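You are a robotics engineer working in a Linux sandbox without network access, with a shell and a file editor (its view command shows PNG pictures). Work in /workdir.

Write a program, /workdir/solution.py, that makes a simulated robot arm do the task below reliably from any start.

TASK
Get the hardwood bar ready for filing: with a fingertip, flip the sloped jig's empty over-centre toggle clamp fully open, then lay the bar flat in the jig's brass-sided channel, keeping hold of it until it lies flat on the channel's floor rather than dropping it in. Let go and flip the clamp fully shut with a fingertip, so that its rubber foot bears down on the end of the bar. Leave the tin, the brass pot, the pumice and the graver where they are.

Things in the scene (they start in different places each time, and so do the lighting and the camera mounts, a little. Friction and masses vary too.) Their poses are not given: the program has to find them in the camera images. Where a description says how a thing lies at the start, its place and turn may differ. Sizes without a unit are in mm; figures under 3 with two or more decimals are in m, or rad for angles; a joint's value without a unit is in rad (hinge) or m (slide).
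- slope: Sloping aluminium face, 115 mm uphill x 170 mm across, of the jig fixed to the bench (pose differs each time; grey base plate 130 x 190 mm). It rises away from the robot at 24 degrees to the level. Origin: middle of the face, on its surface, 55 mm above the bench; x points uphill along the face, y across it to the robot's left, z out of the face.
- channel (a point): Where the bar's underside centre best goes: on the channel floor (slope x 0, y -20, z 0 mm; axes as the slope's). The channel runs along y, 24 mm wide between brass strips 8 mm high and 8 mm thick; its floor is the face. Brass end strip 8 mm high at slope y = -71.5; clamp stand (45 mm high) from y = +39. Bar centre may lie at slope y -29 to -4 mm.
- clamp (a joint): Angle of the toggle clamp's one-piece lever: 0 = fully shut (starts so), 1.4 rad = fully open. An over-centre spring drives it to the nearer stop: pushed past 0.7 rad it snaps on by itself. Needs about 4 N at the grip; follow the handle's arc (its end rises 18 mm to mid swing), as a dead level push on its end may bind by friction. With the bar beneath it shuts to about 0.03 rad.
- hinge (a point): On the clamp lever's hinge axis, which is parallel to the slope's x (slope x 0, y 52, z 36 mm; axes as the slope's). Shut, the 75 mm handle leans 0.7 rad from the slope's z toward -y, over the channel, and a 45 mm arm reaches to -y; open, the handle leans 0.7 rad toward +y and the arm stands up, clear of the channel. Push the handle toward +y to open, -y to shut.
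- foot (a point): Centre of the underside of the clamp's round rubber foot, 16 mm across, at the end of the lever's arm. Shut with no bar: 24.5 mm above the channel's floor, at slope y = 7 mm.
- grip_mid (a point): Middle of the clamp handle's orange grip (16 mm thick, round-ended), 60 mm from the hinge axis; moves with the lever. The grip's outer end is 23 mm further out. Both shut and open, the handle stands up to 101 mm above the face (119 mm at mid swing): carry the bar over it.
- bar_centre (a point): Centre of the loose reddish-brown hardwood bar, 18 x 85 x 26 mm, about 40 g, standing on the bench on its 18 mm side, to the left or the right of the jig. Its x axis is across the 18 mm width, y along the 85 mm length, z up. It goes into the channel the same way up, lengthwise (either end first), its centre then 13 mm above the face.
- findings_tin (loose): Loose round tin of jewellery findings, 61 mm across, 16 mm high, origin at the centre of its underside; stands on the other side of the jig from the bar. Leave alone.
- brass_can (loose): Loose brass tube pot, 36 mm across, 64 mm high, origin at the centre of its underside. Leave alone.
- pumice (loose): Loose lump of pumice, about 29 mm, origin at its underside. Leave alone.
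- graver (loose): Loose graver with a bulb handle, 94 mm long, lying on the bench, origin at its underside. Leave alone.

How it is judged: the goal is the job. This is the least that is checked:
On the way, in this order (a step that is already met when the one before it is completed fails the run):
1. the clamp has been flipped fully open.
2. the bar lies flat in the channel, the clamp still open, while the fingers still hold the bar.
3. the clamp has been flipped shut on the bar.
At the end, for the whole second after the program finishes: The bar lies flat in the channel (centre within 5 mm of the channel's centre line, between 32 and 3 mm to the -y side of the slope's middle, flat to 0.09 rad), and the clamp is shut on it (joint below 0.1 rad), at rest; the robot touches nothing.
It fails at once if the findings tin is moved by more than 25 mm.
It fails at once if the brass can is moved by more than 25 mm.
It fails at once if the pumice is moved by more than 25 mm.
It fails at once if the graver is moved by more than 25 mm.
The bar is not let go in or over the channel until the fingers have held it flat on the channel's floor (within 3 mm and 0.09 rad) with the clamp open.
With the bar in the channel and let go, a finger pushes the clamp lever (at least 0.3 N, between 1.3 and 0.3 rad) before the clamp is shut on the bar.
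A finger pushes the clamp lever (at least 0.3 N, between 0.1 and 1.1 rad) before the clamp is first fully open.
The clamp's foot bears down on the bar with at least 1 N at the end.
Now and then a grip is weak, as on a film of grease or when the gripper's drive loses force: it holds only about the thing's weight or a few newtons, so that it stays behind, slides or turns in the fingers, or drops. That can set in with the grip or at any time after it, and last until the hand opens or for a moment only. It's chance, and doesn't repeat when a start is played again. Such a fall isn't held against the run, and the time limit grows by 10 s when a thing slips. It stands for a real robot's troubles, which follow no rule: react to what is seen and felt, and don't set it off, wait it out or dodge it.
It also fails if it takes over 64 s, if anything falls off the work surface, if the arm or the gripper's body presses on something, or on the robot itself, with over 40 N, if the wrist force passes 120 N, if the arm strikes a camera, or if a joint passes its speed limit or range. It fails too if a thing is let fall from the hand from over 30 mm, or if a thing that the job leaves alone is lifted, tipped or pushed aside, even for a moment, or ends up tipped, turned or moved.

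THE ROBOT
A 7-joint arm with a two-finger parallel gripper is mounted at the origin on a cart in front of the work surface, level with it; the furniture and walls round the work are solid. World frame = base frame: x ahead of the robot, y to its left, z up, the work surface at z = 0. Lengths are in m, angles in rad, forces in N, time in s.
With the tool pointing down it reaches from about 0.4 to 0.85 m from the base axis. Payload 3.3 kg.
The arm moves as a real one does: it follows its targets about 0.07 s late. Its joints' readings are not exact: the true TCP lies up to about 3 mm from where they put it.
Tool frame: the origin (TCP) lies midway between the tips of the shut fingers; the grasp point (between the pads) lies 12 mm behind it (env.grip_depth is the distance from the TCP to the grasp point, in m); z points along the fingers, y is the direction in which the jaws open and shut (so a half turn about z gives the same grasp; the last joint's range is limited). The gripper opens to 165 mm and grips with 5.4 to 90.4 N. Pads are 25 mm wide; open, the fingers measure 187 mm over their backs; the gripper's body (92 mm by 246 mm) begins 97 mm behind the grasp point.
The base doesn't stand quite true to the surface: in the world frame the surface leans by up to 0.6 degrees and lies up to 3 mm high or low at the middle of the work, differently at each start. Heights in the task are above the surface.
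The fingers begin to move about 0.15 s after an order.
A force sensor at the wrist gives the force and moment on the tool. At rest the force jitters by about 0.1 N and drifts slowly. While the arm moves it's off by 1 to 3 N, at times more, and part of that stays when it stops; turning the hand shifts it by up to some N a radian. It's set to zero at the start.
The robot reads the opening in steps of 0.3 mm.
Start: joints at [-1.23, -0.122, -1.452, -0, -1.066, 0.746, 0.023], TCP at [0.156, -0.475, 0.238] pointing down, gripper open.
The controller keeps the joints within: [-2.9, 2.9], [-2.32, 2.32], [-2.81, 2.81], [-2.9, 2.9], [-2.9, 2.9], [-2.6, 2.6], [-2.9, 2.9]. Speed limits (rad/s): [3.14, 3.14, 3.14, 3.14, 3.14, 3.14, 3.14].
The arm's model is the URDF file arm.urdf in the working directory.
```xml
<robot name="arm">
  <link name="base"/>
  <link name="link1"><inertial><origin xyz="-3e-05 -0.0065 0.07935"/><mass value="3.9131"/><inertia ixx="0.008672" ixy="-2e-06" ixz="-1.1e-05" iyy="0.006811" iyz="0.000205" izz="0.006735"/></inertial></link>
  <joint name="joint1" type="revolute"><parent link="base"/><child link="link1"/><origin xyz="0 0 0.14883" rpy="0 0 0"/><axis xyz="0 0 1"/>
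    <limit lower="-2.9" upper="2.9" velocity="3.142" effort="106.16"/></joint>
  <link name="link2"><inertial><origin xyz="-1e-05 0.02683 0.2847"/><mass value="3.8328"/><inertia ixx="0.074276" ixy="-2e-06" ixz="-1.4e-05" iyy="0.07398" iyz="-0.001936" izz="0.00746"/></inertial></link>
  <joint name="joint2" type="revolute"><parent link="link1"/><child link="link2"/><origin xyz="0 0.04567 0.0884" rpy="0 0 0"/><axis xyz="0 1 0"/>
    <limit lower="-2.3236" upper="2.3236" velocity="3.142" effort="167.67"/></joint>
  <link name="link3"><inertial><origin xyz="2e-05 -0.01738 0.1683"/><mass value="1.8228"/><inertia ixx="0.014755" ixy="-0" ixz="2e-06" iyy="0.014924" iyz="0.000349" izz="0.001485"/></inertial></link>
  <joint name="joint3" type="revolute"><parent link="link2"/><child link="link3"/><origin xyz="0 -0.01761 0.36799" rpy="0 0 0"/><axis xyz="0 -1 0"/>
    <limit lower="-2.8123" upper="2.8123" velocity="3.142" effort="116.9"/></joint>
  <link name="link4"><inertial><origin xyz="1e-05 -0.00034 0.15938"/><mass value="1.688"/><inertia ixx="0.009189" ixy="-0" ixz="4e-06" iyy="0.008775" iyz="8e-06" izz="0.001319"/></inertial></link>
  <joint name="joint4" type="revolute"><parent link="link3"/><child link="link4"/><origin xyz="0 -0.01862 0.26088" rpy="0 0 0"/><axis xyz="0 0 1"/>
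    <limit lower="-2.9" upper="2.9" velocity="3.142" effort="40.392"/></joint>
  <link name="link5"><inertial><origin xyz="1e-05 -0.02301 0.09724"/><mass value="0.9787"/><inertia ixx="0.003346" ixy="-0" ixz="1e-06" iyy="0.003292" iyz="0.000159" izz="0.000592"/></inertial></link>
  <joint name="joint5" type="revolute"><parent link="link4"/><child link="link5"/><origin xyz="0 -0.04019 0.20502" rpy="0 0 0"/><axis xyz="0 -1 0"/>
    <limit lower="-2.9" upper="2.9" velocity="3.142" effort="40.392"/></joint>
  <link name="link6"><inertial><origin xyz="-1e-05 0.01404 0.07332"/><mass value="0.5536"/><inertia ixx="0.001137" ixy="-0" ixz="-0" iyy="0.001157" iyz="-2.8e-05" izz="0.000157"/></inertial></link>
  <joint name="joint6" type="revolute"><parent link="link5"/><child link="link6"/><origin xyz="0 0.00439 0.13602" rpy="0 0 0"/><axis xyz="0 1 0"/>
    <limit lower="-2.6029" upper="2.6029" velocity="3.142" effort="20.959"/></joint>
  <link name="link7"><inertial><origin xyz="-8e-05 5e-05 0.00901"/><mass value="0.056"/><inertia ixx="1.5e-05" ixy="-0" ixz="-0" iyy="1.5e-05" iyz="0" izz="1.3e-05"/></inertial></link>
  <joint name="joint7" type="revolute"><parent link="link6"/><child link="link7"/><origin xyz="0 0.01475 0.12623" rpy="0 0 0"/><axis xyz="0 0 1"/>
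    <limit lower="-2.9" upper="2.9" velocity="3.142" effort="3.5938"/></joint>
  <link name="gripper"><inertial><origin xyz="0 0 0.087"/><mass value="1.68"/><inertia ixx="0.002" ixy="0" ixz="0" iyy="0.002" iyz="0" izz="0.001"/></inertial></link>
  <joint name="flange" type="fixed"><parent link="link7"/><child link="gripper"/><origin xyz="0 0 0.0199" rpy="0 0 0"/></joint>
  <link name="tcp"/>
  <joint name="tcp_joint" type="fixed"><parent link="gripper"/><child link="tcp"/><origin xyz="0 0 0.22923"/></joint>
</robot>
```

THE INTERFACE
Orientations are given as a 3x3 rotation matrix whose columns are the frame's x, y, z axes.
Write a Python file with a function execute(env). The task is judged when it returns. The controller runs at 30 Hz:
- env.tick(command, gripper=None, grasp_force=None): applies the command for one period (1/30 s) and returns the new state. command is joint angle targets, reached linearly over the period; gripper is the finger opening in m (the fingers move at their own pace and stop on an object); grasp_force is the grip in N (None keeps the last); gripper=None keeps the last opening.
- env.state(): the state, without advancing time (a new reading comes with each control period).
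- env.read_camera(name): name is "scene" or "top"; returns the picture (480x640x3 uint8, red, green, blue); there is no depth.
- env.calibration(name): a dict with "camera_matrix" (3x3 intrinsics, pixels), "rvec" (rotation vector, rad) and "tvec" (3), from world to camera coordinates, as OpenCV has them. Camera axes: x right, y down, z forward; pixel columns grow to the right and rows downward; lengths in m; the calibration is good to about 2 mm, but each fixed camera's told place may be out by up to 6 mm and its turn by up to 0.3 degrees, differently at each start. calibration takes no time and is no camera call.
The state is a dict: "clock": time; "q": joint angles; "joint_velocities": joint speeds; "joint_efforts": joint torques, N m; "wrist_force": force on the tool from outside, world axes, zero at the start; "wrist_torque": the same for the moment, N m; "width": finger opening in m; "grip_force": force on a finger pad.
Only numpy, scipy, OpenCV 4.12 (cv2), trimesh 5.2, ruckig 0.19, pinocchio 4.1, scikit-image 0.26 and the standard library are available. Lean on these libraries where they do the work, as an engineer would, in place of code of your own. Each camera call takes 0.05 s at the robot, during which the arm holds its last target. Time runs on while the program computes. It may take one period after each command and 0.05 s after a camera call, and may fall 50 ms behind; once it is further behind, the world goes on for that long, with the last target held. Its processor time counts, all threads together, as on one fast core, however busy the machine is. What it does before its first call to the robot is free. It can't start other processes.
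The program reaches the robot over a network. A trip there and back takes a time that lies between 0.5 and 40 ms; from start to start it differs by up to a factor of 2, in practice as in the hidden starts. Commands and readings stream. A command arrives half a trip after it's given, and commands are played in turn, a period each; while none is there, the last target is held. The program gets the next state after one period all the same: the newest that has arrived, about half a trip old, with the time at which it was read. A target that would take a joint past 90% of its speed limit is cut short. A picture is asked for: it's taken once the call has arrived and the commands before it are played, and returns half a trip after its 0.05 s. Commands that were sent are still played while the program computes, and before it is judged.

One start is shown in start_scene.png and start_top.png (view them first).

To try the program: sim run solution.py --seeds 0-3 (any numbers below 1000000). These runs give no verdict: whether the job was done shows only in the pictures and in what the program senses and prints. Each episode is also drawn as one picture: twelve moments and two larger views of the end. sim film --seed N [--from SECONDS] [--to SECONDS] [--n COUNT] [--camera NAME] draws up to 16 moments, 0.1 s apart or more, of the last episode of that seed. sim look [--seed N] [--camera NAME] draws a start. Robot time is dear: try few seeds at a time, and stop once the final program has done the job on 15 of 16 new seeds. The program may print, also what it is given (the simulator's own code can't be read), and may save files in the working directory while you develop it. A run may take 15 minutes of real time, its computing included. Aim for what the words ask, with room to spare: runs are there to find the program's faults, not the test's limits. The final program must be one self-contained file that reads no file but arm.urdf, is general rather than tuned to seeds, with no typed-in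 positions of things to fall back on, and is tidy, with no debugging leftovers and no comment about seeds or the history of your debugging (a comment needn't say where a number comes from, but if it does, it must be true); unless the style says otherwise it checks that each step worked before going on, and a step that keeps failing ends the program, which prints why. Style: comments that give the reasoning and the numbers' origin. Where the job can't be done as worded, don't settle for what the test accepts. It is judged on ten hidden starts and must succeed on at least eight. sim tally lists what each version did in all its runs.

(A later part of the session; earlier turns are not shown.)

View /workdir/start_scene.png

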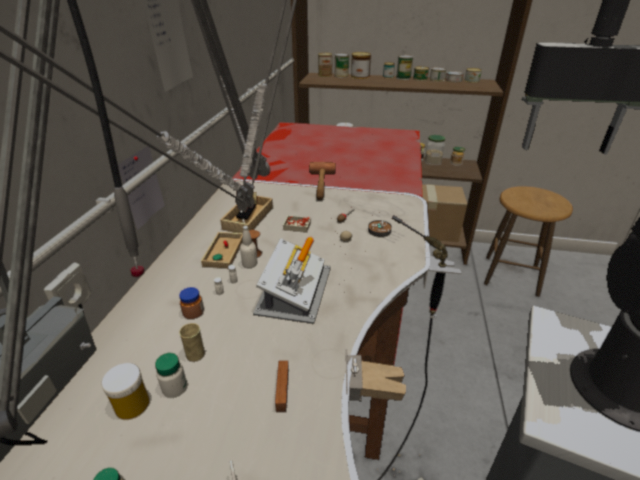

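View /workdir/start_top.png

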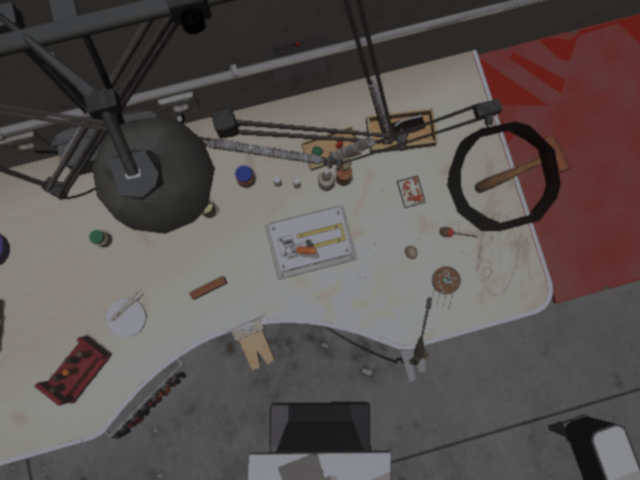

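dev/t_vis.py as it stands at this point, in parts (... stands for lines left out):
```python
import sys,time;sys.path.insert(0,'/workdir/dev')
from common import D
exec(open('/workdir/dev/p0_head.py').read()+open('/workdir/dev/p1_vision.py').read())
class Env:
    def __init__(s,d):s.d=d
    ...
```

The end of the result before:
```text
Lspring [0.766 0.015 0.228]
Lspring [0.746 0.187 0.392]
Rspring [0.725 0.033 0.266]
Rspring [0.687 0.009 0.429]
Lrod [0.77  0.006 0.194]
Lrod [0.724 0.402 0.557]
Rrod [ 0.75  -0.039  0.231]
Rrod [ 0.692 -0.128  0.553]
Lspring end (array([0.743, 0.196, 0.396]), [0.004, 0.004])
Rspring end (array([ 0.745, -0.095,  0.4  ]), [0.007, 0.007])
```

```bash
cd /workdir; cat > solution.py <<'E'
"""Open the jig's toggle clamp, lay the hardwood bar in the channel and shut the clamp on it.

1. Find the jig in both pictures, then touch it to place it to about a millimetre.
2. Flip the clamp open with the shut fingertips and check it in the picture.
3. Choose a grasp that clears the bar's neighbours, carry the bar over and press it onto the
   channel's floor before letting go.
4. Look. If the bar has slipped, find it again, stand it up if it has toppled, and repeat 3.
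5. Flip the clamp shut and look once more.
"""
import itertools
from collections import namedtuple

import cv2
import numpy as np
import pinocchio as pin
import ruckig
from scipy.ndimage import uniform_filter1d
from scipy.optimize import least_squares
from skimage.morphology import remove_small_objects

MODEL = pin.buildModelFromUrdf("arm.urdf")
MM = 1e-3
DT = 1 / 30
X, Y, Z = np.eye(3)

# From the task sheet. Jig figures are in the slope's frame.
SLOPE_TILT = np.radians(24)
SLOPE_HEIGHT = 55 * MM
FACE = np.array([115, 170]) * MM
CHANNEL_Y = -20 * MM
STRIP_INNER, STRIP_OUTER, STRIP_HEIGHT = 12 * MM, 20 * MM, 8 * MM
END_INNER = -71.5 * MM
HINGE = np.array([0, 52, 36]) * MM
SHUT, OPEN = 0.0, 1.4
GRIP_END, GRIP_RADIUS = 75 * MM, 8 * MM   # hinge to the centre of the grip's round end
UPRIGHT = np.array([18, 85, 26]) * MM     # the bar: across, along, up
TOPPLED = UPRIGHT[::-1]
PAD_WIDTH, FINGER_THICKNESS = 25 * MM, 11 * MM
BODY = np.array([92, 246]) * MM

# Not on the sheet: fitted to the top camera's pictures.
STRIP_START = 27 * MM   # the side strips' end nearest the clamp
END_OUTER = -78 * MM    # the end strip's outer side
GRIP_START = 36 * MM    # hinge to the centre of the grip's inner end


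class Failure(Exception):
    """The job cannot go on."""


class Retry(Exception):
    """Handling the bar went wrong; the hand is empty and clear, ready for another look."""


# =============================== Geometry ===============================

def rot(axis, angle):
    return pin.exp3(axis * angle)


def frame(rotation, origin):
    return pin.SE3(np.array(rotation, float), np.array(origin, float))


def moved(pose, shift):
    return frame(pose.rotation, pose.translation + shift)


def apply(pose, points):
    return np.asarray(points) @ pose.rotation.T + pose.translation


def box_corners(low, high):
    return np.array(list(itertools.product(*zip(low, high))))


def slope_frame(x, y, yaw):
    return frame(rot(Z, yaw) @ rot(Y, -SLOPE_TILT), [x, y, SLOPE_HEIGHT])


def on_handle(angle, radius):
    """Point on the handle's axis, in the slope's frame; the handle is upright at mid swing."""
    lean = angle - OPEN / 2
    return HINGE + radius * np.array([0, np.sin(lean), np.cos(lean)])


HALF_TURN = frame(rot(Z, np.pi), np.zeros(3))
EITHER_WAY = (pin.SE3.Identity(), HALF_TURN)
STRIPS = [box_corners((STRIP_INNER, END_OUTER, 0), (STRIP_OUTER, STRIP_START, STRIP_HEIGHT)),
          box_corners((-STRIP_OUTER, END_OUTER, 0), (-STRIP_INNER, STRIP_START, STRIP_HEIGHT)),
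          box_corners((-STRIP_OUTER, END_OUTER, 0), (STRIP_OUTER, END_INNER, STRIP_HEIGHT))]
SEATED = frame(np.eye(3), [0, CHANNEL_Y, UPRIGHT[2] / 2])   # the bar in the slope's frame

# The bar as it lies: pose of its centre with z out of whatever it rests on, and size to match.
Bar = namedtuple("Bar", "pose size on_jig")


# =============================== Vision ===============================
# Bench, jig and robot are all nearly grey, so the brass, the grip and the bar are found by
# chroma, which shading and shadows barely change. Known shapes are drawn as soft-edged
# silhouettes and fitted to the picture, which places them to a fraction of a pixel.

WORK_LOW, WORK_HIGH = np.array([0.30, -0.55]), np.array([0.85, 0.55])   # searched x, y


class Camera:
    def __init__(self, env, name):
        self.env, self.name = env, name
        calibration = env.calibration(name)
        self.matrix = np.array(calibration["camera_matrix"], float)
        self.pose = frame(pin.exp3(np.ravel(calibration["rvec"])), np.ravel(calibration["tvec"]))
        self.shift = np.zeros(2)   # pixels; makes the picture agree with what the arm has felt
        self.white = self.chroma = self.dimness = None

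    def project(self, points):
        h = apply(self.pose, points) @ self.matrix.T
        return h[..., :2] / h[..., 2:] + self.shift

    def register(self, felt, seen):
        """Correct the calibration with one point whose true place is known."""
        self.shift += self.project(seen) - self.project(felt)

    def snap(self):
        """Take a picture and keep its chroma, (red - green, green - blue) over brightness, and
        its dimness, the share by which a narrow thing is darker than its surroundings."""
        rgb = self.env.read_camera(self.name).astype(np.float32)
        if self.white is None:   # most of the work area is bare bench: that is the white card
            self.white = np.median(self.plan_view(rgb, 0, 10 * MM).reshape(-1, 3), axis=0)
        r, g, b = cv2.split(rgb / self.white)
        brightness = (r + g + b) / 3 + 0.05   # the 0.05 quietens the noise in black things
        self.chroma = cv2.merge([(r - g) / brightness, (g - b) / brightness])
        self.dimness = 1 - r / (cv2.morphologyEx(r, cv2.MORPH_CLOSE, np.ones((13, 13))) + 1e-6)

    def plan_view(self, picture, height, cell):
        """The picture resampled on a level plane over the work area; rows are x, columns y."""
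        square = np.array([[0, 0], [0, 50], [50, 50], [50, 0]], np.float32)
        world = np.c_[WORK_LOW + square[:, ::-1] * cell, np.full(4, height)]
        warp = cv2.getPerspectiveTransform(square, self.project(world).astype(np.float32))
        rows, columns = ((WORK_HIGH - WORK_LOW) / cell).astype(int)
        return cv2.warpPerspective(picture, warp, (columns, rows),
                                   flags=cv2.INTER_LINEAR | cv2.WARP_INVERSE_MAP)

    def window(self, points, margin):
        """Coordinates, chroma and dimness of the pixels round some world points."""
        uv = self.project(points)
        size = self.dimness.shape[::-1]
        u0, v0 = np.clip(uv.min(0) - margin, 0, size).astype(int)
        u1, v1 = np.clip(uv.max(0) + margin + 1, 0, size).astype(int)
        pixels = np.mgrid[v0:v1, u0:u1][::-1].reshape(2, -1).T.astype(float)
        return pixels, self.chroma[v0:v1, u0:u1].reshape(-1, 2), self.dimness[v0:v1, u0:u1].ravel()

    def box_distance(self, corners, pixels):
        """How far each pixel lies outside the outline of a box (negative inside)."""
        uv = self.project(corners)
        hull = uv[cv2.convexHull(uv.astype(np.float32), returnPoints=False).ravel()]
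        edges = np.roll(hull, -1, axis=0) - hull
        normals = edges[:, ::-1] * [1, -1] / (np.linalg.norm(edges, axis=1, keepdims=True) + 1e-9)
        return (normals @ pixels.T - (normals * hull).sum(1, keepdims=True)).max(0)

    def grip_distance(self, slope, angle, pixels):
        """The same for the clamp's orange grip, a capsule."""
        ends = apply(slope, [on_handle(angle, GRIP_START), on_handle(angle, GRIP_END)])
        a, b = self.project(ends)
        radius = GRIP_RADIUS * self.matrix[0, 0] / apply(self.pose, ends)[:, 2].mean()
        along = np.clip((pixels - a) @ (b - a) / ((b - a) @ (b - a)), 0, 1)
        return np.linalg.norm(pixels - a - along[:, None] * (b - a), axis=1) - radius


def cover(distance):
    """Share of a pixel that a shape covers, with edges about as soft as the pictures'."""
    return 0.5 - 0.5 * np.tanh(distance)


def woodiness(chroma):
    """0.3 to 0.5 on the bar and more on the grip; low on grey, pure red and brass."""
    red, yellow = chroma[..., 0], chroma[..., 1]
    return np.maximum(np.minimum.reduce([red, 3 * yellow, 3 * red - 2.2 * yellow]), 0)


def brassiness(chroma):
    """High on brass; the weight on red cancels the bar and the grip."""
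    return chroma[..., 1] - 0.8 * np.maximum(chroma[..., 0], 0)


def best_matches(plan, cell, outlines, yaws, radius, count):
    """(x, y, yaw) of the best separate matches of flat outlines in a plan view."""
    n = int(radius / cell)
    scores = []
    for yaw in yaws:
        template = np.zeros((2 * n + 1, 2 * n + 1), np.uint8)
        for outline in outlines:
            cells = (outline @ rot(Z, yaw).T)[:, 1::-1] / cell + n
            cv2.fillConvexPoly(template, cv2.convexHull(np.int32(cells * 16)), 255, cv2.LINE_AA, 4)
        template = template.astype(np.float32)
        # Cells just outside the outline count against it, so that a larger blob is no match.
        template -= cv2.GaussianBlur(template, (0, 0), 9 * MM / cell)
        scores.append(cv2.filter2D(plan, -1, template, borderType=cv2.BORDER_CONSTANT))
    best, which = np.max(scores, axis=0), np.argmax(scores, axis=0)
    matches = []
    for _ in range(count):
        column, row = cv2.minMaxLoc(best)[3]
        matches.append(np.r_[WORK_LOW + cell * np.array([row, column]), yaws[which[row, column]]])
        cv2.circle(best, (column, row), n // 2, 0, -1)
    return matches


def fit_jig(camera, guess):
    """Fit (x, y, yaw) of the jig, clamp shut; also returns the share of the chroma explained."""
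    outline = np.vstack(STRIPS + [on_handle(SHUT, GRIP_START), on_handle(SHUT, GRIP_END)])
    pixels, chroma, _ = camera.window(apply(slope_frame(*guess), outline), 9)

    def misfit(p):
        slope = slope_frame(*p)
        grip = cover(camera.grip_distance(slope, SHUT, pixels))
        brass = cover(np.min([camera.box_distance(apply(slope, s), pixels) for s in STRIPS], axis=0))
        layers = np.c_[np.ones(len(pixels)), grip, brass * (1 - grip)]
        colours = np.linalg.lstsq(layers, chroma, rcond=None)[0]   # whatever the light makes them
        return (layers @ colours - chroma).ravel()

    fit = least_squares(misfit, guess, x_scale=[MM, MM, 0.02], loss="soft_l1", f_scale=0.1,
                        ftol=1e-4, max_nfev=25)
    return fit.x, 1 - np.sum(fit.fun ** 2) / np.sum((chroma - chroma.mean(0)) ** 2)


def find_jig(top):
    """(x, y, yaw) of the jig as the top camera sees it."""
    cell = 2.5 * MM
    plan = top.plan_view(np.clip(brassiness(top.chroma), 0, 0.25), SLOPE_HEIGHT + STRIP_HEIGHT, cell)
    outlines = [s[s[:, 2] > 0] @ rot(Y, -SLOPE_TILT).T for s in STRIPS]
    yaws = np.radians(np.arange(-48, 49, 6))   # the slope rises away from the robot
    for guess in best_matches(plan, cell, outlines, yaws, 0.11, 3):
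        pose, explained = fit_jig(top, guess)
        if explained > 0.6:
            return pose
    raise Failure("the jig, with its clamp shut, is not to be seen")


def clamp_angle(cameras, slope):
    """The lever's angle: where along its arc the grip, the most vivid thing there, shows."""
    angles = np.linspace(SHUT, OPEN, 36)
    arc = apply(slope, [on_handle(a, r) for a in angles for r in (GRIP_START, GRIP_END)])
    vividness = np.zeros(len(angles))
    for camera in cameras:
        pixels, chroma, dimness = camera.window(arc, 5)
        vivid = woodiness(chroma) * np.maximum(chroma[:, 1], 0) * (dimness < 0.6)
        for i, angle in enumerate(angles):
            vividness[i] += np.average(vivid, weights=cover(camera.grip_distance(slope, angle, pixels)))
    if vividness.max() < 0.08:
        raise Failure("the clamp's handle is not to be seen")
    return angles[np.argmax(vividness)]


def fit_bar(camera, guess, slope, clamp):
    """Slide and turn the bar on what it rests on until it fits the picture.

    Returns the bar, the share of the wood colour round it that it explains, and its hue as
    yellow over red. Pixels where it could be hidden have no say: the orange grip, the jig's
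    plate, and dim colourless things such as the lamps.
    """
    corners = box_corners(-guess.size / 2, guess.size / 2)
    pixels, chroma, dimness = camera.window(apply(guess.pose, corners), 8)
    wood = woodiness(chroma)
    keep = (camera.grip_distance(slope, clamp, pixels) > 2) & ((dimness < 0.35) | (wood > 0.25))
    if not guess.on_jig:
        plate = box_corners((*-FACE / 2, -10 * MM), (*FACE / 2, 0))
        keep &= camera.box_distance(apply(slope, plate), pixels) > 1
    pixels, chroma, wood = pixels[keep], chroma[keep], wood[keep]
    solid = wood > 0.2
    if solid.sum() < 40:
        return guess, 0.0, np.inf
    wood = np.minimum(wood / np.percentile(wood[solid], 60), 1)   # the saturation differs by start

    def pose(p):
        return guess.pose * frame(rot(Z, 0.02 * p[2]), [p[0] * MM, p[1] * MM, 0])

    fit = least_squares(lambda p: cover(camera.box_distance(apply(pose(p), corners), pixels)) - wood,
                        np.zeros(3), method="lm", ftol=1e-3, max_nfev=60)
    return (guess._replace(pose=pose(fit.x)), 1 - np.sum(fit.fun ** 2) / np.sum(wood ** 2),
            np.median(chroma[solid, 1] / chroma[solid, 0]))


def ways_to_lie(top, slope, x, y, yaw, height):
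    """The poses a bar could have that the top camera sees at (x, y) on a plane at `height`."""
    eye = top.pose.inverse().translation
    sight = np.array([x, y, height]) - eye
    bench = frame(np.eye(3), (slope.translation[2] - SLOPE_HEIGHT) * Z)
    for support, size in itertools.product((bench, slope), (UPRIGHT, TOPPLED)):
        on_jig, up = support is slope, support.rotation[:, 2]
        centre = eye + sight * ((support.translation - eye) @ up + size[2] / 2) / (sight @ up)
        in_slope = apply(slope.inverse(), centre)
        if np.all(np.abs(in_slope[:2]) < FACE / 2) != on_jig:
            continue
        along = rot(Z, yaw) @ Y
        along = along - Z * (along @ up) / up[2]
        along /= np.linalg.norm(along)
        pose = frame(np.c_[np.cross(along, up), along, up], centre)
        reach = np.abs(slope.rotation[:, 0] @ pose.rotation) @ size / 2   # its half extent uphill
        in_channel = abs(in_slope[0]) < 8 * MM and reach < 18 * MM and size is UPRIGHT
        on_strips = on_jig and not in_channel and abs(in_slope[0]) - reach < STRIP_OUTER - 4 * MM
        yield Bar(moved(pose, up * STRIP_HEIGHT * on_strips), size, on_jig)


def find_bar(top, scene, slope, clamp):
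    """The bar, on the bench or on the jig, upright or toppled."""
    cell, height = 3 * MM, 20 * MM
    wood = np.minimum(woodiness(top.chroma), 0.5)
    pixels = top.window(apply(slope, [on_handle(clamp, 0), on_handle(clamp, GRIP_END)]), 8)[0]
    u, v = pixels[top.grip_distance(slope, clamp, pixels) < 2].astype(int).T
    wood[v, u] = 0
    outline = box_corners(-UPRIGHT / 2, UPRIGHT / 2)
    found = []
    for match in best_matches(top.plan_view(wood, height, cell), cell, [outline],
                              np.radians(np.arange(0, 180, 12)), 0.07, 4):
        for guess in ways_to_lie(top, slope, *match, height):
            bar, by_top, hue = fit_bar(top, guess, slope, clamp)
            # From above the bar's hue measures 0.4 to 0.55, the mallet's handle's 0.7 or more.
            # The scene camera has only a small say, because the jig can hide the bar from it.
            if by_top > 0.6 and hue < 0.65:
                found.append((by_top + 0.3 * max(fit_bar(scene, bar, slope, clamp)[1], 0), bar))
    if not found:
        raise Failure("the bar is not to be seen")
    return max(found, key=lambda entry: entry[0])[1]


def standing_things(top, scene, slope, bar):
    """Points in whatever else stands on the bench or reaches over it, up to the hand's body.

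    A point counts if both cameras see the same sort of thing there: something coloured (pots,
    pumice, tin) or something narrow, dim and grey (the neck of the soldering torch). Shadows are
    dim and grey too, so that sort counts only well above the bench. For the lowest layer, colour
    in the top picture is enough.
    """
    cell, heights = 4 * MM, np.arange(12, 100, 6) * MM
    corners = apply(bar.pose, box_corners(-bar.size / 2, bar.size / 2))
    jig = apply(slope, box_corners((-85 * MM, -105 * MM, -20 * MM), (65 * MM, 105 * MM, 5 * MM)))
    coloured, dim = [], []
    for camera in (top, scene):
        saturation = np.linalg.norm(camera.chroma, axis=2)
        pixels = camera.window(corners, 7)[0]
        from_bar = np.full(saturation.shape, np.inf)
        from_bar[tuple(pixels.astype(int).T[::-1])] = camera.box_distance(corners, pixels)
        searched = np.ones(saturation.shape, np.uint8)
        if camera is top:
            cv2.fillConvexPoly(searched, cv2.convexHull(np.int32(camera.project(jig))), 0)
        coloured.append(np.float32(searched & (saturation > 0.16) & (from_bar > 3) & (camera.dimness < 0.7)))
        grey = searched & (saturation < 0.2) & (camera.dimness > 0.25)
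        # The bar's own shadow hugs its outline: keep there only what carries on from further out.
        dim.append(np.float32(grey & cv2.dilate(grey & (from_bar > 5), np.ones((17, 17)))))

    def in_both(masks, height):
        return np.minimum(top.plan_view(masks[0], height, cell), scene.plan_view(masks[1], height, cell)) > 0.3

    solid = np.dstack([in_both(coloured, h) | (in_both(dim, h) & (h > 40 * MM)) for h in heights])
    solid[..., 0] |= top.plan_view(coloured[0], heights[0], cell) > 0.5
    cells = np.argwhere(remove_small_objects(solid, max_size=20, connectivity=3))
    return np.c_[WORK_LOW + cell * cells[:, :2], heights[cells[:, 2]]]


# =============================== Arm ===============================
# Lamps hang over the bench. Triangulated from the pictures, their heads are about 0.67 m up and
# their rods rise behind the jig at x = 0.72 to 0.77 m.

WRIST_BEND = 1.2       # joint 6 is spare (parallel to 5); this keeps the wrist under the lamp heads
WRIST_MAX_X = 0.71     # short of the rods
TRAVEL_RADIUS = 0.59   # so is the body's corner, 0.13 m further out
TRAVEL_HEIGHT = 0.19   # a held bar passes 30 mm over the handle (55 + 101 cos 24 = 147 mm)
CAMERA_ROOM = 0.22
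FREE_JOINTS = [0, 1, 2, 3, 4, 6]
SWING_SPEEDS = np.array([1.1, 1.1, 1.1, 1.5, 1.5, 1.5, 2.2])   # rad/s, of the 3.14 allowed
TOUCH_SPEED = 0.012    # onto a floor the arm measures about 17 N/mm, and stops 1 mm late
SIDE_SPEED = 0.03      # sideways it is several times softer


def ramp(distance, speed, acceleration):
    """Distances covered at each control period of a jerk-limited move from rest to rest."""
    move = ruckig.InputParameter(1)
    move.target_position = [distance]
    move.max_velocity, move.max_acceleration, move.max_jerk = [speed], [acceleration], [8 * acceleration]
    path = ruckig.Trajectory(1)
    ruckig.Ruckig(1).calculate(move, path)
    return np.array([path.at_time(min(t, path.duration))[0][0]
                     for t in np.arange(DT, path.duration + 1.001 * DT, DT)])


def way_up(tool, direction=None):
    """Two poses that lead from a tool pose to where travel is safe: back along the tool's axis
    (or `direction`) to the handle's height, then up and in toward the base."""
    direction = -tool.rotation[:, 2] if direction is None else direction
    clear = moved(tool, direction * max(0.147 - tool.translation[2], 0) / direction[2])
    xy = clear.translation[:2]
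    return clear, frame(tool.rotation, [*xy * min(1, TRAVEL_RADIUS / np.linalg.norm(xy)), TRAVEL_HEIGHT])


class Arm:
    def __init__(self, env, camera_place):
        self.env, self.camera_place = env, camera_place
        self.data = MODEL.createData()
        self.tcp = MODEL.getFrameId("tcp")
        self.state = env.state()
        self.q = np.array(self.state["q"])   # the last target sent

    def forward(self, q):
        pin.framesForwardKinematics(MODEL, self.data, q)
        return self.data.oMf[self.tcp].copy()

    def inverse(self, pose, q, margin=0.03):
        """Joint angles for a tool pose, by Newton's method from q; None if out of reach."""
        q = q.copy()
        outward = pose.translation[:2] / np.linalg.norm(pose.translation[:2])
        # A tool that points back at the base needs the wrist bent that much further.
        q[5] = WRIST_BEND + max(0, np.arcsin(np.clip(-pose.rotation[:2, 2] @ outward, -1, 1)))
        for _ in range(60):
            now = self.forward(q)
            error = np.r_[pose.translation - now.translation, pin.log3(pose.rotation @ now.rotation.T)]
            if np.linalg.norm(error) < 1e-6:
                q[6] = (q[6] + np.pi) % (2 * np.pi) - np.pi
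                return q if np.all(np.abs(q) < MODEL.upperPositionLimit - margin) else None
            jacobian = pin.computeFrameJacobian(MODEL, self.data, q, self.tcp, pin.LOCAL_WORLD_ALIGNED)
            step = np.linalg.lstsq(jacobian[:, FREE_JOINTS], error, rcond=1e-4)[0]
            q[FREE_JOINTS] += step * min(1, 0.4 / np.abs(step).max())
        return None

    def posture(self, tool):
        """Joint angles at a tool pose, if it and its way up are safely within reach; else None."""
        q, last = self.q, None
        for pose in (*way_up(tool)[::-1], tool):
            q = self.inverse(pose, q, margin=0.15)
            if q is None or (last is not None and abs(q[6] - last[6]) > 1):
                return None
            last = q
            wrist = np.array([self.data.oMi[joint].translation for joint in (4, 5, 6, 7)])
            if wrist[:, 0].max() > WRIST_MAX_X or np.linalg.norm(wrist - self.camera_place, axis=1).min() < CAMERA_ROOM:
                return None
        return q

    @property
    def target(self):
        return self.forward(self.q)

    @property
    def measured(self):
        return self.forward(np.array(self.state["q"]))

    @property
    def force(self):
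        return np.array(self.state["wrist_force"])

    @property
    def width(self):
        return self.state["width"]

    def tick(self, q=None, **gripper):
        if q is not None:
            self.q = q
        self.state = self.env.tick(self.q, **gripper)

    def command(self, pose):
        q = self.inverse(pose, self.q)
        if q is None or np.abs(q - self.q).max() > 2.8 * DT:
            raise Failure(f"the arm cannot follow its path at {pose.translation.round(3)}")
        self.tick(q)

    def wait(self, seconds):
        for _ in range(round(seconds / DT)):
            self.tick()

    def swing_joints(self, q):
        start, span = self.q, np.max(np.abs(q - self.q) / SWING_SPEEDS) + 1e-9
        for s in ramp(span, 1, 2.5):
            self.tick(start + (q - start) * s / span)

    def swing(self, pose):
        """Move in joint space, for the long ways at travel height."""
        q = self.inverse(pose, self.q)
        if q is None:
            raise Failure(f"{pose.translation.round(3)} is out of the arm's reach")
        self.swing_joints(q)

    def line(self, *poses, speed=0.25, stop=None):
        """Move through the poses' places in straight lines, corners rounded, without turning.
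        Returns False if stop() cut the move short."""
        start = self.target
        corners = np.array([pose.translation for pose in (start, *poses)])
        lengths = np.r_[0, np.cumsum(np.linalg.norm(np.diff(corners, axis=0), axis=1) + 1e-9)]
        covered = ramp(lengths[-1], speed, 0.8)
        if len(poses) > 1:
            covered = np.pad(covered, 2, mode="edge")
        places = np.column_stack([np.interp(covered, lengths, c) for c in corners.T])
        if len(poses) > 1:
            places = uniform_filter1d(places, 5, axis=0, mode="nearest")
        for place in places:
            self.command(frame(start.rotation, place))
            if stop and stop():
                return False
        return True

    def bump_guard(self, force):
        """A stop() that fires once the wrist force has changed by this much."""
        unloaded = self.force
        return lambda: np.linalg.norm(self.force - unloaded) > force

    def feel(self, direction, reach, speed, force=5.0):
        """Move until something pushes back; returns the tool's pose there, or None after `reach`.

        The wrist sensor is off by up to 3 N while the arm moves, so a push only counts if it is
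        still there once the arm has stopped. The arm is left pressing.
        """
        self.wait(0.15)
        start, unloaded = self.target, self.force
        for s in np.arange(speed * DT, reach + speed * DT, speed * DT):
            self.command(moved(start, direction * s))
            if (unloaded - self.force) @ direction > force:
                self.wait(0.15)
                if (unloaded - self.force) @ direction > 0.8 * force:
                    return self.measured
        return None

    def fingers(self, opening, force=None):
        """Open or close the fingers and wait, for 2 s at most, until they have stopped."""
        self.tick(gripper=opening, grasp_force=force)
        self.wait(0.25)   # they start 0.15 s after the order
        widths = [np.inf] * 3
        while abs(self.width - widths[-3]) > 0.4 * MM and len(widths) < 2 / DT:
            widths.append(self.width)
            self.tick()


# =============================== Grasp planning ===============================

DOWN = np.array([[0, 1, 0], [1, 0, 0], [0, 0, -1]])   # tool pointing down, jaws along x
FINGER_GAP = 10 * MM    # open fingers to the bar, each side; the bar is seen to about 3 mm
BODY_START = 100 * MM   # from the TCP: the body's 109 mm, less the fingers' carriage
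AMPLE_ROOM = 20 * MM


def tip_height(size):
    """Fingertips above the bar's underside. Upright, that is 4 mm clear of the strips."""
    return size[2] - 14 * MM if size is UPRIGHT else size[2] - 11 * MM


def gap_to_box(points, low, high):
    """Smallest distance from the points to a box, negative by the depth if any is inside."""
    outside = np.maximum(np.array(low) - points, points - np.array(high))
    gaps = np.linalg.norm(np.maximum(outside, 0), axis=1) + np.minimum(outside.max(1), 0)
    return gaps.min(initial=np.inf)


def hand_room(tool, opening, points):
    """Room round the fingers and the body, all the way in along the tool's axis."""
    local = apply(tool.inverse(), points)
    x, y = PAD_WIDTH / 2, opening / 2 + FINGER_THICKNESS
    return min(gap_to_box(local, (-x, -y, -1), (x, y, 0)),
               gap_to_box(local, (*-BODY / 2, -1), (*BODY / 2, -BODY_START)))


def jig_points(slope):
    """Points on the parts of the jig that a hand could strike with the clamp open."""
    steps = np.linspace(-0.5, 0.5, 17)
    rim = [(*FACE * p, 0) for a in steps for b in (-0.5, 0.5) for p in ((a, b), (b, a))]
    handle = [on_handle(OPEN, r) + GRIP_RADIUS * side
              for r in np.linspace(0, GRIP_END, 10) for side in (X, -X, Y, -Y, Z)]
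    # The stand begins at y = 39; the raised foot ends up at y = 33, z = 82.
    clamp = np.vstack([box_corners((-15, 39, 20), (15, 65, 45)), box_corners((-8, 32, 74), (8, 50, 90))])
    return apply(slope, np.vstack([rim, handle, clamp * MM]))


def near(points, pose):
    return points[np.linalg.norm(points[:, :2] - pose.translation[:2], axis=1) < 0.25]


def plan_grasp(arm, bar, slope, things):
    """Choose a grasp with room both at the bar and at the channel.

    Upright and central is best; the hand moves along the bar and leans only as far as its
    neighbours make it. It always leans toward the bar's -y end, away from the clamp, and so
    settles which end goes first. Returns the bar turned that way, the tool's pose in the bar's
    frame, and the room.
    """
    at_bar, at_jig = near(np.vstack([things, jig_points(slope)]), bar.pose), near(things, slope)
    opening = bar.size[0] + 2 * FINGER_GAP
    options = []
    for offset, lean in itertools.product(np.array([0, -13, 13, -26]) * MM, np.radians([0, 12, 24, 36])):
        height = tip_height(bar.size) + PAD_WIDTH / 2 * np.sin(lean) - bar.size[2] / 2
        grasp = frame(rot(X, lean) @ DOWN, [0, offset, height])
        jig_room = hand_room(slope * SEATED * grasp, opening, at_jig) if lean else np.inf
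        for way in EITHER_WAY:
            pose = bar.pose * way
            room = min(hand_room(pose * grasp, opening, at_bar), jig_room)
            merit = min(room, AMPLE_ROOM) - 0.15 * abs(offset) - 6 * MM * lean
            options += [(merit, pose, grasp * turn, room) for turn in EITHER_WAY]
    reachable = []
    for merit, pose, grasp, room in sorted(options, key=lambda option: -option[0]):
        if reachable and merit < reachable[0][0] - 0.5 * MM:
            break
        pick, place = arm.posture(pose * grasp), arm.posture(slope * SEATED * grasp)
        if pick is not None and place is not None:
            turning = abs(pick[6] - arm.q[6]) + abs(place[6] - pick[6])
            reachable.append((merit, turning, bar._replace(pose=pose), grasp, room))
    if not reachable:
        raise Failure("the bar is out of the arm's reach")
    return min(reachable, key=lambda option: option[1])[2:]


def plan_way_out(bar, grasp, points):
    """Shift along the bar's support, zero if possible, after which bar and hand can rise."""
    points = apply(bar.pose.inverse(), near(points, bar.pose))
    points = points[points[:, 2] > -bar.size[2] / 2 + 2 * MM]   # not what it rests on

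    def merit(shift):
        path = [shift * part + 10 * MM * Z for part in (0.33, 0.67, 1)]
        rise = [shift + height * Z for height in np.arange(25, 126, 25) * MM]
        room = min([hand_room(moved(grasp, s), bar.size[0], points) for s in path + rise]
                   + [gap_to_box(points - s, -bar.size / 2, bar.size / 2) for s in path]
                   + [gap_to_box(points - shift, -bar.size / 2, bar.size / 2 + TRAVEL_HEIGHT * Z)])
        return min(room, 12 * MM) - 0.04 * np.linalg.norm(shift)

    shifts = [np.zeros(3)]
    if merit(shifts[0]) < (3 if bar.on_jig else 12) * MM:   # the jig is known the more exactly
        shifts += [rot(Z, heading) @ X * length for length in (0.025, 0.05, 0.075)
                   for heading in np.radians(np.arange(0, 360, 45))]
    return bar.pose.rotation @ max(shifts, key=merit)


# A toppled bar is stood up by taking it by its ends with the hand leaning 45 degrees: half a turn
# of the hand about its own axis then rolls the bar by a quarter turn. Tool poses in the bar's
# frame before and after; the fingers' lower corners stay 3 mm or more above the bench.
BY_THE_ENDS = frame(rot(Y, np.pi / 4) @ rot(X, np.pi), [0, 0, 3 * MM])
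STOOD_UP = frame(BY_THE_ENDS.rotation, [3 * MM, 0, 0]) * HALF_TURN
ENDS_OPENING = UPRIGHT[1] + 2 * FINGER_GAP


def plan_rest(arm, spot, grasp, points):
    """Turn a toppled bar, put down at `spot`, so that there is room to stand it up.
    Returns its pose, the tool's pose for putting it down, and the tool's half turn for the rest."""
    points = near(points, frame(np.eye(3), spot))
    to_base = np.arctan2(-spot[1], -spot[0])
    options = []
    for heading, way, turn in itertools.product(np.radians([30, -30, 55, -55, 80, -80]), EITHER_WAY, EITHER_WAY):
        pose = frame(rot(Z, to_base + heading), spot + TOPPLED[2] / 2 * Z)
        put = pose * way * grasp
        room = min(hand_room(put, TOPPLED[0] + FINGER_GAP, points), hand_room(pose * BY_THE_ENDS, ENDS_OPENING, points))
        options.append((min(room, AMPLE_ROOM) - 3 * MM * abs(heading), pose, put, turn))
    for _, pose, put, turn in sorted(options, key=lambda option: -option[0]):
        if all(arm.posture(tool) is not None for tool in (put, pose * BY_THE_ENDS * turn, pose * STOOD_UP * turn)):
            return pose, put, turn
    raise Failure("there is no room to stand the toppled bar up")


# =============================== The job ===============================

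FIRM_GRIP, EASY_GRIP = 30.0, 8.0   # N; at the easy grip the bar can be pushed round in the fingers
FLIP_ATTEMPTS, BAR_ATTEMPTS = 3, 5


class Job:
    def __init__(self, env):
        self.top, self.scene = Camera(env, "top"), Camera(env, "scene")
        self.arm = Arm(env, self.scene.pose.inverse().translation)
        self.slope = None    # the slope's frame, in the arm's readings
        self.things = None   # points in the things to keep clear of
        self.spot = None     # where the bar first stood: a piece of bench known to be free

    def say(self, text):
        print(f"{self.arm.state['clock']:5.1f} s  {text}")

    def run(self):
        self.locate_jig()
        bar = find_bar(self.top, self.scene, self.slope, SHUT)
        self.things = standing_things(self.top, self.scene, self.slope, bar)
        self.spot = bar.pose.translation - bar.size[2] / 2 * Z
        self.flip_clamp(OPEN)
        for _ in range(BAR_ATTEMPTS):
            try:
                self.bring_to_channel(bar)
                laid = True
            except Retry as trouble:
                self.say(trouble)
                laid = False
            bar, clamp = self.look(wide=not laid)
            if clamp < OPEN / 2:
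                self.flip_clamp(OPEN)
            # A bar that has merely fallen into the channel is picked up and laid in properly.
            if laid and self.is_seated(bar):
                break
        else:
            raise Failure("the bar could not be laid in the channel")
        self.flip_clamp(SHUT)
        bar, clamp = self.look(wide=False)
        if clamp > 0.15 or not self.is_seated(bar):
            raise Failure("the clamp is not shut on the bar as it should be")
        self.say("done: the bar lies in the channel and the clamp is shut on it")

    # ---- Small helpers ----

    def at(self, x, y, z):
        """Tool pose square to the slope, jaws across the channel, that joint 7 is nearest to."""
        poses = [self.slope * frame(DOWN, [x, y, z]) * turn for turn in EITHER_WAY]
        return poses[0] if self.arm.q[6] > 0 else poses[1]

    def in_slope(self, pose):
        return apply(self.slope.inverse(), pose.translation)

    def obstacles(self):
        return np.vstack([self.things, jig_points(self.slope)])

    def hand_is_empty(self):
        return self.arm.width < UPRIGHT[0] - 6 * MM

    def holds(self, size):
        return abs(self.arm.width - size[0]) < 2 * MM

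    def withdraw(self, direction=None):
        self.arm.line(*way_up(self.arm.target, direction))

    # ---- Finding things ----

    def look(self, wide):
        """Swing the arm off the jig, or off the whole bench, and find the bar and the lever."""
        q = self.arm.q.copy()
        q[0] = -1.15 if wide else np.arctan2(*self.slope.translation[1::-1]) - 0.5
        self.arm.swing_joints(q)
        self.arm.wait(0.1)
        self.top.snap()
        self.scene.snap()
        clamp = clamp_angle([self.top, self.scene], self.slope)
        bar = find_bar(self.top, self.scene, self.slope, clamp)
        self.say(f"clamp at {clamp:.2f} rad; bar {'upright' if bar.size is UPRIGHT else 'toppled'} "
                 f"at slope {(self.in_slope(bar.pose) / MM).round(1)} mm")
        return bar, clamp

    def is_seated(self, bar):
        """In the channel, give or take the 3 mm that the picture may be out."""
        x, y, z = self.in_slope(bar.pose)
        return (bar.on_jig and bar.size is UPRIGHT and abs(x) < 6 * MM and -32 * MM < y < -3 * MM
                and abs(z - UPRIGHT[2] / 2) < 2 * MM)

    def locate_jig(self):
        """Find the jig in the pictures, then by touch.

        The cameras can be a centimetre out and the arm 3 mm, but the bar has only 3 mm to spare
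        on each side. Touching the jig places it in the arm's own readings, which cancels both,
        and shows how far each camera is out for finding the bar.
        """
        self.top.snap()
        self.scene.snap()
        by_top = find_jig(self.top)
        by_scene, explained = fit_jig(self.scene, by_top)
        if explained < 0.4:   # the top camera alone is still near enough to touch from
            by_scene = by_top
        # The top camera has the better view of the turn.
        self.slope = slope_frame(*(by_top + (by_scene - by_top) * [0.5, 0.5, 0.25]))
        seen = self.slope
        self.feel_jig()
        self.say(f"jig felt {(apply(seen.inverse(), self.slope.translation) / MM).round(1)} mm from where it was seen")
        self.top.register(self.slope.translation, slope_frame(*by_top).translation)
        self.scene.register(self.slope.translation, slope_frame(*by_scene).translation)

    def feel_jig(self):
        arm = self.arm
        uphill, along, normal = self.slope.rotation.T.copy()
        y, z = -45 * MM, 3.5 * MM   # clear of the shut lever, and about halfway up the strips

        def touch(direction, reach, speed, what):
            pose = arm.feel(direction, reach, speed)
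            if pose is None:
                raise Failure(f"{what} is not where the cameras put it")
            return self.in_slope(pose)

        # The face, with a finger on each side of the channel and 14 mm to spare for each.
        arm.tick(gripper=2 * (STRIP_OUTER + 14 * MM))
        arm.swing(self.at(0, y, 0.145))
        arm.line(self.at(0, y, 16 * MM))
        self.slope = moved(self.slope, normal * touch(-normal, 32 * MM, TOUCH_SPEED, "the slope")[2])
        arm.line(self.at(0, y, z))

        # Both side strips: the middle of the two touches is the channel's centre line, and their
        # distance proves that it was the strips that were touched.
        upper = touch(uphill, 35 * MM, SIDE_SPEED, "the lower strip")[0]
        arm.line(self.at(upper - 21 * MM, y, z), speed=0.1)
        lower = touch(-uphill, 18 * MM, SIDE_SPEED, "the upper strip")[0]
        across = arm.width - (upper - lower)
        if abs(across - 2 * STRIP_OUTER) > 3 * MM:
            raise Failure(f"the channel feels {across / MM:.1f} mm wide over its strips")
        self.slope = moved(self.slope, uphill * (upper + lower) / 2)

        # The end strip, from outside, with the fingers shut. Narrowed first, they pass inside
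        # the screws at the face's corners.
        end = END_OUTER - PAD_WIDTH / 2
        arm.line(self.at(0, y, z + 1 * MM), speed=0.1)
        arm.tick(gripper=2 * (STRIP_OUTER + 4 * MM))
        arm.line(self.at(0, end - 17 * MM, z + 1 * MM), speed=0.15)
        arm.fingers(0, EASY_GRIP)
        self.slope = moved(self.slope, along * (touch(along, 34 * MM, SIDE_SPEED, "the end strip")[1] - end))
        arm.line(self.at(0, end - 6 * MM, 5 * MM), self.at(0, end - 6 * MM, 30 * MM))

    # ---- The clamp ----

    def flip_clamp(self, goal):
        """Push the handle's end over centre with the side of the shut fingertips."""
        arm = self.arm
        start, way = OPEN - goal, np.sign(goal - OPEN / 2)

        def behind_handle(part, gap=0.0):
            # The push ends 0.25 rad past the centre; the spring does the rest. The fingertips
            # climb a little faster than the handle's end, so friction helps instead of binding.
            end = on_handle(start + way * part * (OPEN / 2 + 0.25), GRIP_END)
            return self.at(*(end - way * (GRIP_RADIUS + PAD_WIDTH / 2 + gap) * Y - (15 - 7 * part) * MM * Z))

        for _ in range(FLIP_ATTEMPTS):
            arm.tick(gripper=0, grasp_force=EASY_GRIP)
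            ready = behind_handle(0, gap=8 * MM)
            if self.in_slope(arm.target)[2] > 0.1:   # not straight from feeling the end strip
                arm.swing(self.at(*self.in_slope(ready)[:2], 0.145))
            arm.line(ready)
            arm.line(behind_handle(0), speed=0.05)
            bound = arm.bump_guard(30)   # it should take about 4 N
            for part in ramp(1, 0.8, 3):
                arm.command(behind_handle(part))
                if bound():
                    break
            arm.wait(0.1)
            arm.line(self.at(*self.in_slope(arm.target)[:2], 0.145))
            self.scene.snap()
            angle = clamp_angle([self.scene], self.slope)
            self.say(f"clamp pushed, now at {angle:.2f} rad")
            if abs(angle - goal) < 0.3:   # the spring leaves it nowhere but at a stop, or on the bar
                return
        raise Failure("the clamp does not flip")

    # ---- The bar ----

    def bring_to_channel(self, bar):
        grasp = self.pick(bar)
        if self.holds(TOPPLED):
            grasp = self.pick(self.stand_up(grasp))
        if not self.holds(UPRIGHT):
            self.put_back(grasp, "the bar sits askew in the fingers")
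        self.lay_in(grasp)

    def close_on(self, tool, clearance, opening, tight=False):
        """Go in to a tool pose and grip. Unless `clearance` is None the fingertips first find the
        bench, whose height is uncertain by some mm, and then stand that far above it."""
        arm = self.arm
        clear, overhead = way_up(tool)
        arm.tick(gripper=opening)
        arm.swing(overhead)
        short = moved(tool, -tool.rotation[:, 2] * 30 * MM)
        arm.line(*([clear] if tight else [clear, short]))
        # The last part is slow enough to stop on something unforeseen: all of it, if room is tight.
        low = tool if clearance is None else moved(tool, (8 * MM - clearance) * Z)
        if not arm.line(short, low, speed=0.06, stop=arm.bump_guard(8)):
            self.things = np.vstack([self.things, apply(arm.measured, [opening / 2 * Y, -opening / 2 * Y])])
            self.withdraw()
            raise Retry("the hand met something on its way to the bar")
        if clearance is not None:
            bench = arm.feel(-Z, 18 * MM, TOUCH_SPEED)
            if bench is None:
                raise Failure("there is no bench under the bar")
            arm.line(moved(tool, (bench.translation[2] + clearance - tool.translation[2]) * Z))
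        arm.fingers(0, FIRM_GRIP)

    def check_held(self, what):
        if self.hand_is_empty():
            self.withdraw()
            raise Retry(f"the bar is not in the hand {what}")

    def pick(self, bar):
        """Take the bar by its sides and raise it; returns the tool's pose in the bar's frame."""
        bar, grasp, room = plan_grasp(self.arm, bar, self.slope, self.things)
        way_out = plan_way_out(bar, grasp, self.obstacles())
        self.say(f"grasping {grasp.translation[1] / MM:.0f} mm from the middle, leaning "
                 f"{np.degrees(np.arccos(-grasp.rotation[2, 2])):.0f} degrees, with {room / MM:.0f} mm of room")
        self.close_on(bar.pose * grasp, None if bar.on_jig else tip_height(bar.size),
                      bar.size[0] + 2 * FINGER_GAP, tight=room < AMPLE_ROOM)
        up = bar.pose.rotation[:, 2]
        if way_out.any():
            lifted = moved(self.arm.target, 10 * MM * up)
            self.arm.line(lifted, moved(lifted, way_out), speed=0.1, stop=self.hand_is_empty)
        self.withdraw(up)
        self.check_held("after lifting")
        return grasp

    def lower(self, tool, up, above):
        """Lower the held bar from `above` until it bears on the floor that `tool` would put it
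        on. Returns how much too soon that happened."""
        arm = self.arm
        bumped = arm.bump_guard(10)
        if arm.line(*above, moved(tool, 16 * MM * up), speed=0.2, stop=lambda: bumped() or self.hand_is_empty()):
            arm.feel(-up, 24 * MM, TOUCH_SPEED)
        self.check_held("on the way down")
        return (arm.measured.translation - tool.translation) @ up

    def press_home(self, tool, up):
        """The bar has slid or turned in the fingers: ease the grip and push it flat."""
        arm = self.arm
        arm.line(moved(arm.measured, 1 * MM * up))
        arm.tick(grasp_force=EASY_GRIP)
        arm.wait(0.2)
        arm.line(moved(tool, -1 * MM * up), speed=0.02, stop=arm.bump_guard(35))
        arm.wait(0.2)
        return (arm.measured.translation - tool.translation) @ up

    def let_go(self, up):
        self.arm.wait(0.2)
        self.arm.fingers(self.arm.width + 14 * MM)
        self.arm.line(*way_up(moved(self.arm.target, 10 * MM * up), up))

    def put_on_bench(self, tool):
        clear, overhead = way_up(tool, Z)
        self.arm.swing(overhead)
        self.check_held("on the way to the bench")
        if self.lower(tool, Z, [clear]) > 8 * MM:
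            self.press_home(tool, Z)
        self.let_go(Z)

    def put_back(self, grasp, why):
        """Set a badly held bar down where it first stood, to be looked at and taken afresh."""
        poses = [frame(rot(Z, yaw), self.spot + UPRIGHT[2] / 2 * Z) * grasp for yaw in np.radians(np.arange(0, 360, 30))]
        points = near(self.obstacles(), poses[0])
        self.put_on_bench(max(poses, key=lambda tool: (self.arm.posture(tool) is not None,
                                                       hand_room(tool, self.arm.width + 14 * MM, points))))
        raise Retry(why)

    def stand_up(self, grasp):
        """Put the toppled bar in the hand down where it first stood and roll it upright."""
        self.say("the bar has toppled: standing it up")
        pose, put, turn = plan_rest(self.arm, self.spot, grasp, self.obstacles())
        self.put_on_bench(put)
        corner = TOPPLED[2] / 2 + BY_THE_ENDS.translation[2] - PAD_WIDTH / 2 * np.sin(np.pi / 4)
        self.close_on(pose * BY_THE_ENDS * turn, corner, ENDS_OPENING)
        self.withdraw(Z)
        self.check_held("while being stood up")
        upright = Bar(moved(pose, (UPRIGHT[2] - TOPPLED[2]) / 2 * Z), UPRIGHT, False)
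        self.put_on_bench(upright.pose * STOOD_UP * turn)
        return upright

    def lay_in(self, grasp):
        """Carry the bar over the channel, press it flat on the floor, and only then let go."""
        arm = self.arm
        normal = self.slope.rotation[:, 2]
        seated = self.slope * SEATED * grasp
        # Come in from straight above, or from as much nearer the base as travel needs, but always
        # in the plane across the channel: that keeps the bar's end 10 mm from the raised foot.
        back = max(np.linalg.norm(seated.translation[:2]) - TRAVEL_RADIUS, 10 * MM)
        downhill = np.cross(Z, self.slope.rotation[:, 1])
        arm.swing(moved(seated, back * downhill + (TRAVEL_HEIGHT - seated.translation[2]) * Z))
        self.check_held("on the way to the jig")
        early = self.lower(seated, normal, [])
        self.say(f"the bar touched down {early / MM:.1f} mm early")
        if 1.5 * MM < early < 30 * MM:
            early = self.press_home(seated, normal)
            self.check_held("after pressing it down")
        if early > 1.5 * MM or not self.holds(UPRIGHT):
            self.withdraw(normal)
            self.put_back(grasp, "the bar would not go flat in the channel")
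        self.let_go(normal)


def execute(env):
    cv2.setNumThreads(1)   # all threads' processor time counts
    job = Job(env)
    try:
        job.run()
    except Failure as failure:
        job.say(f"giving up: {failure}")
E
cat > dev/t_off.py <<'E'
import sys,time;sys.path.insert(0,'/workdir/dev');sys.path.insert(0,'/workdir')
from common import D
from solution import *
class Env:
    def __init__(s,d):s.d=d
    def calibration(s,n):return s.d[n+'_cal']
    def read_camera(s,n):return s.d[n][0]
    def state(s):return dict(q=[-1.23, -0.122, -1.452, -0, -1.066, 0.746, 0.023],clock=0)
for i,d in enumerate(D):
    J=Job(Env(d));top,sc,arm=J.top,J.scene,J.arm;top.snap();sc.snap()
    p=find_jig(top);q,_=fit_jig(sc,p);S=J.slope=slope_frame(*(p+q)/2)
    top.register(S.translation,slope_frame(*p).translation);sc.register(S.translation,slope_frame(*q).translation)
    t=time.process_time();b=find_bar(top,sc,S,SHUT);t1=time.process_time()-t;J.things=standing_things(top,sc,S,b)
    arm.q=arm.inverse(J.at(0,.05,.145),arm.q)
    t=time.process_time();b2,g,room=plan_grasp(arm,b,S,J.things);w=plan_way_out(b2,g,J.obstacles());t2=time.process_time()-t
    spot=b.pose.translation-.013*Z
    try:
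        P,put,turn=plan_rest(arm,spot,frame(DOWN,[0,0,0]),J.obstacles());r='%.0f'%(1e3*hand_room(P*BY_THE_ENDS,ENDS_OPENING,J.obstacles()))
    except Failure as e:r=e
    print(i,b.pose.translation.round(3),b.size[0],round(fit_bar(top,b,S,SHUT)[1],2),clamp_angle([sc],S).round(2),clamp_angle([top,sc],S).round(2),'off',g.translation[1],'lean %.0f room %.0f'%(np.degrees(np.arccos(-g.rotation[2,2])),room*1e3),w.round(3),'q7',arm.q[6].round(1),'t %.2f %.2f'%(t1,t2),'rest',r)
E
OMP_NUM_THREADS=1 python dev/t_off.py
```

```text
0 [ 0.54  -0.404  0.013] 0.018000000000000002 0.92 0.0 0.0 off 0.0 lean 0 room 16 [0. 0. 0.] q7 1.9 t 0.15 0.13 rest 16
1 [ 0.594 -0.282  0.013] 0.018000000000000002 0.92 0.0 0.0 off 0.0 lean 0 room 36 [0. 0. 0.] q7 1.3 t 0.12 0.09 rest 8
2 [ 0.482 -0.23   0.013] 0.018000000000000002 0.98 0.0 0.0 off -0.026000000000000002 lean 24 room 23 [0.02  0.015 0.   ] q7 2.1 t 0.16 0.08 rest 0
3 [ 0.614 -0.252  0.013] 0.018000000000000002 0.92 0.0 0.0 off 0.0 lean 0 room 34 [0. 0. 0.] q7 1.4 t 0.14 0.05 rest 3
4 [ 0.516 -0.333  0.013] 0.018000000000000002 0.92 0.04 0.0 off 0.0 lean 0 room 42 [0. 0. 0.] q7 1.9 t 0.13 0.08 rest 17
5 [0.538 0.173 0.013] 0.018000000000000002 0.92 0.0 0.0 off 0.0 lean 24 room 39 [0. 0. 0.] q7 1.8 t 0.15 0.05 rest -27
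6 [0.522 0.287 0.013] 0.018000000000000002 0.93 0.0 0.0 off 0.0 lean 0 room 52 [0. 0. 0.] q7 1.8 t 0.14 0.04 rest 24
7 [ 0.579 -0.395  0.013] 0.018000000000000002 0.95 0.0 0.0 off 0.0 lean 24 room 19 [0. 0. 0.] q7 2.3 t 0.11 0.17 rest 2
8 [0.485 0.201 0.013] 0.018000000000000002 0.96 0.0 0.0 off 0.0 lean 0 room 38 [0. 0. 0.] q7 1.5 t 0.14 0.05 rest -14
9 [0.608 0.253 0.013] 0.018000000000000002 0.97 0.0 0.0 off 0.0 lean 0 room 6 [0.019 0.017 0.   ] q7 1.8 t 0.16 0.21 rest -4
10 [ 0.504 -0.222  0.013] 0.018000000000000002 0.97 0.0 0.0 off -0.013000000000000001 lean 24 room 22 [0.011 0.023 0.   ] q7 1.9 t 0.14 0.06 rest -10
11 [0.477 0.275 0.013] 0.018000000000000002 0.93 0.0 0.0 off 0.0 lean 12 room 22 [0. 0. 0.] q7 1.9 t 0.12 0.04 rest -9
12 [ 0.623 -0.249  0.013] 0.018000000000000002 0.95 0.0 0.0 off 0.0 lean 0 room 37 [0. 0. 0.] q7 2.1 t 0.13 0.06 rest 12
13 [ 0.598 -0.261  0.013] 0.018000000000000002 0.93 0.0 0.0 off 0.0 lean 0 room 15 [0. 0. 0.] q7 1.8 t 0.17 0.06 rest 10
14 [0.591 0.41  0.013] 0.018000000000000002 0.96 0.0 0.0 off 0.0 lean 0 room 49 [0. 0. 0.] q7 1.7 t 0.23 0.03 rest 43
15 [0.463 0.326 0.013] 0.018000000000000002 0.91 0.0 0.0 off 0.0 lean 0 room 42 [0. 0. 0.] q7 2.1 t 0.18 0.05 rest 9
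16 [ 0.629 -0.226  0.013] 0.018000000000000002 0.96 0.0 0.0 off 0.0 lean 0 room 25 [0. 0. 0.] q7 1.8 t 0.12 0.05 rest -2
17 [0.434 0.333 0.013] 0.018000000000000002 0.96 0.0 0.0 off 0.0 lean 12 room 29 [0. 0. 0.] q7 1.8 t 0.15 0.04 rest -5
18 [0.57  0.279 0.013] 0.018000000000000002 0.97 0.0 0.0 off -0.026000000000000002 lean 12 room 18 [0. 0. 0.] q7 2.3 t 0.14 0.07 rest 6
19 [0.589 0.402 0.013] 0.018000000000000002 0.94 0.0 0.0 off 0.0 lean 0 room 58 [0. 0. 0.] q7 2.2 t 0.13 0.03 rest 50
```

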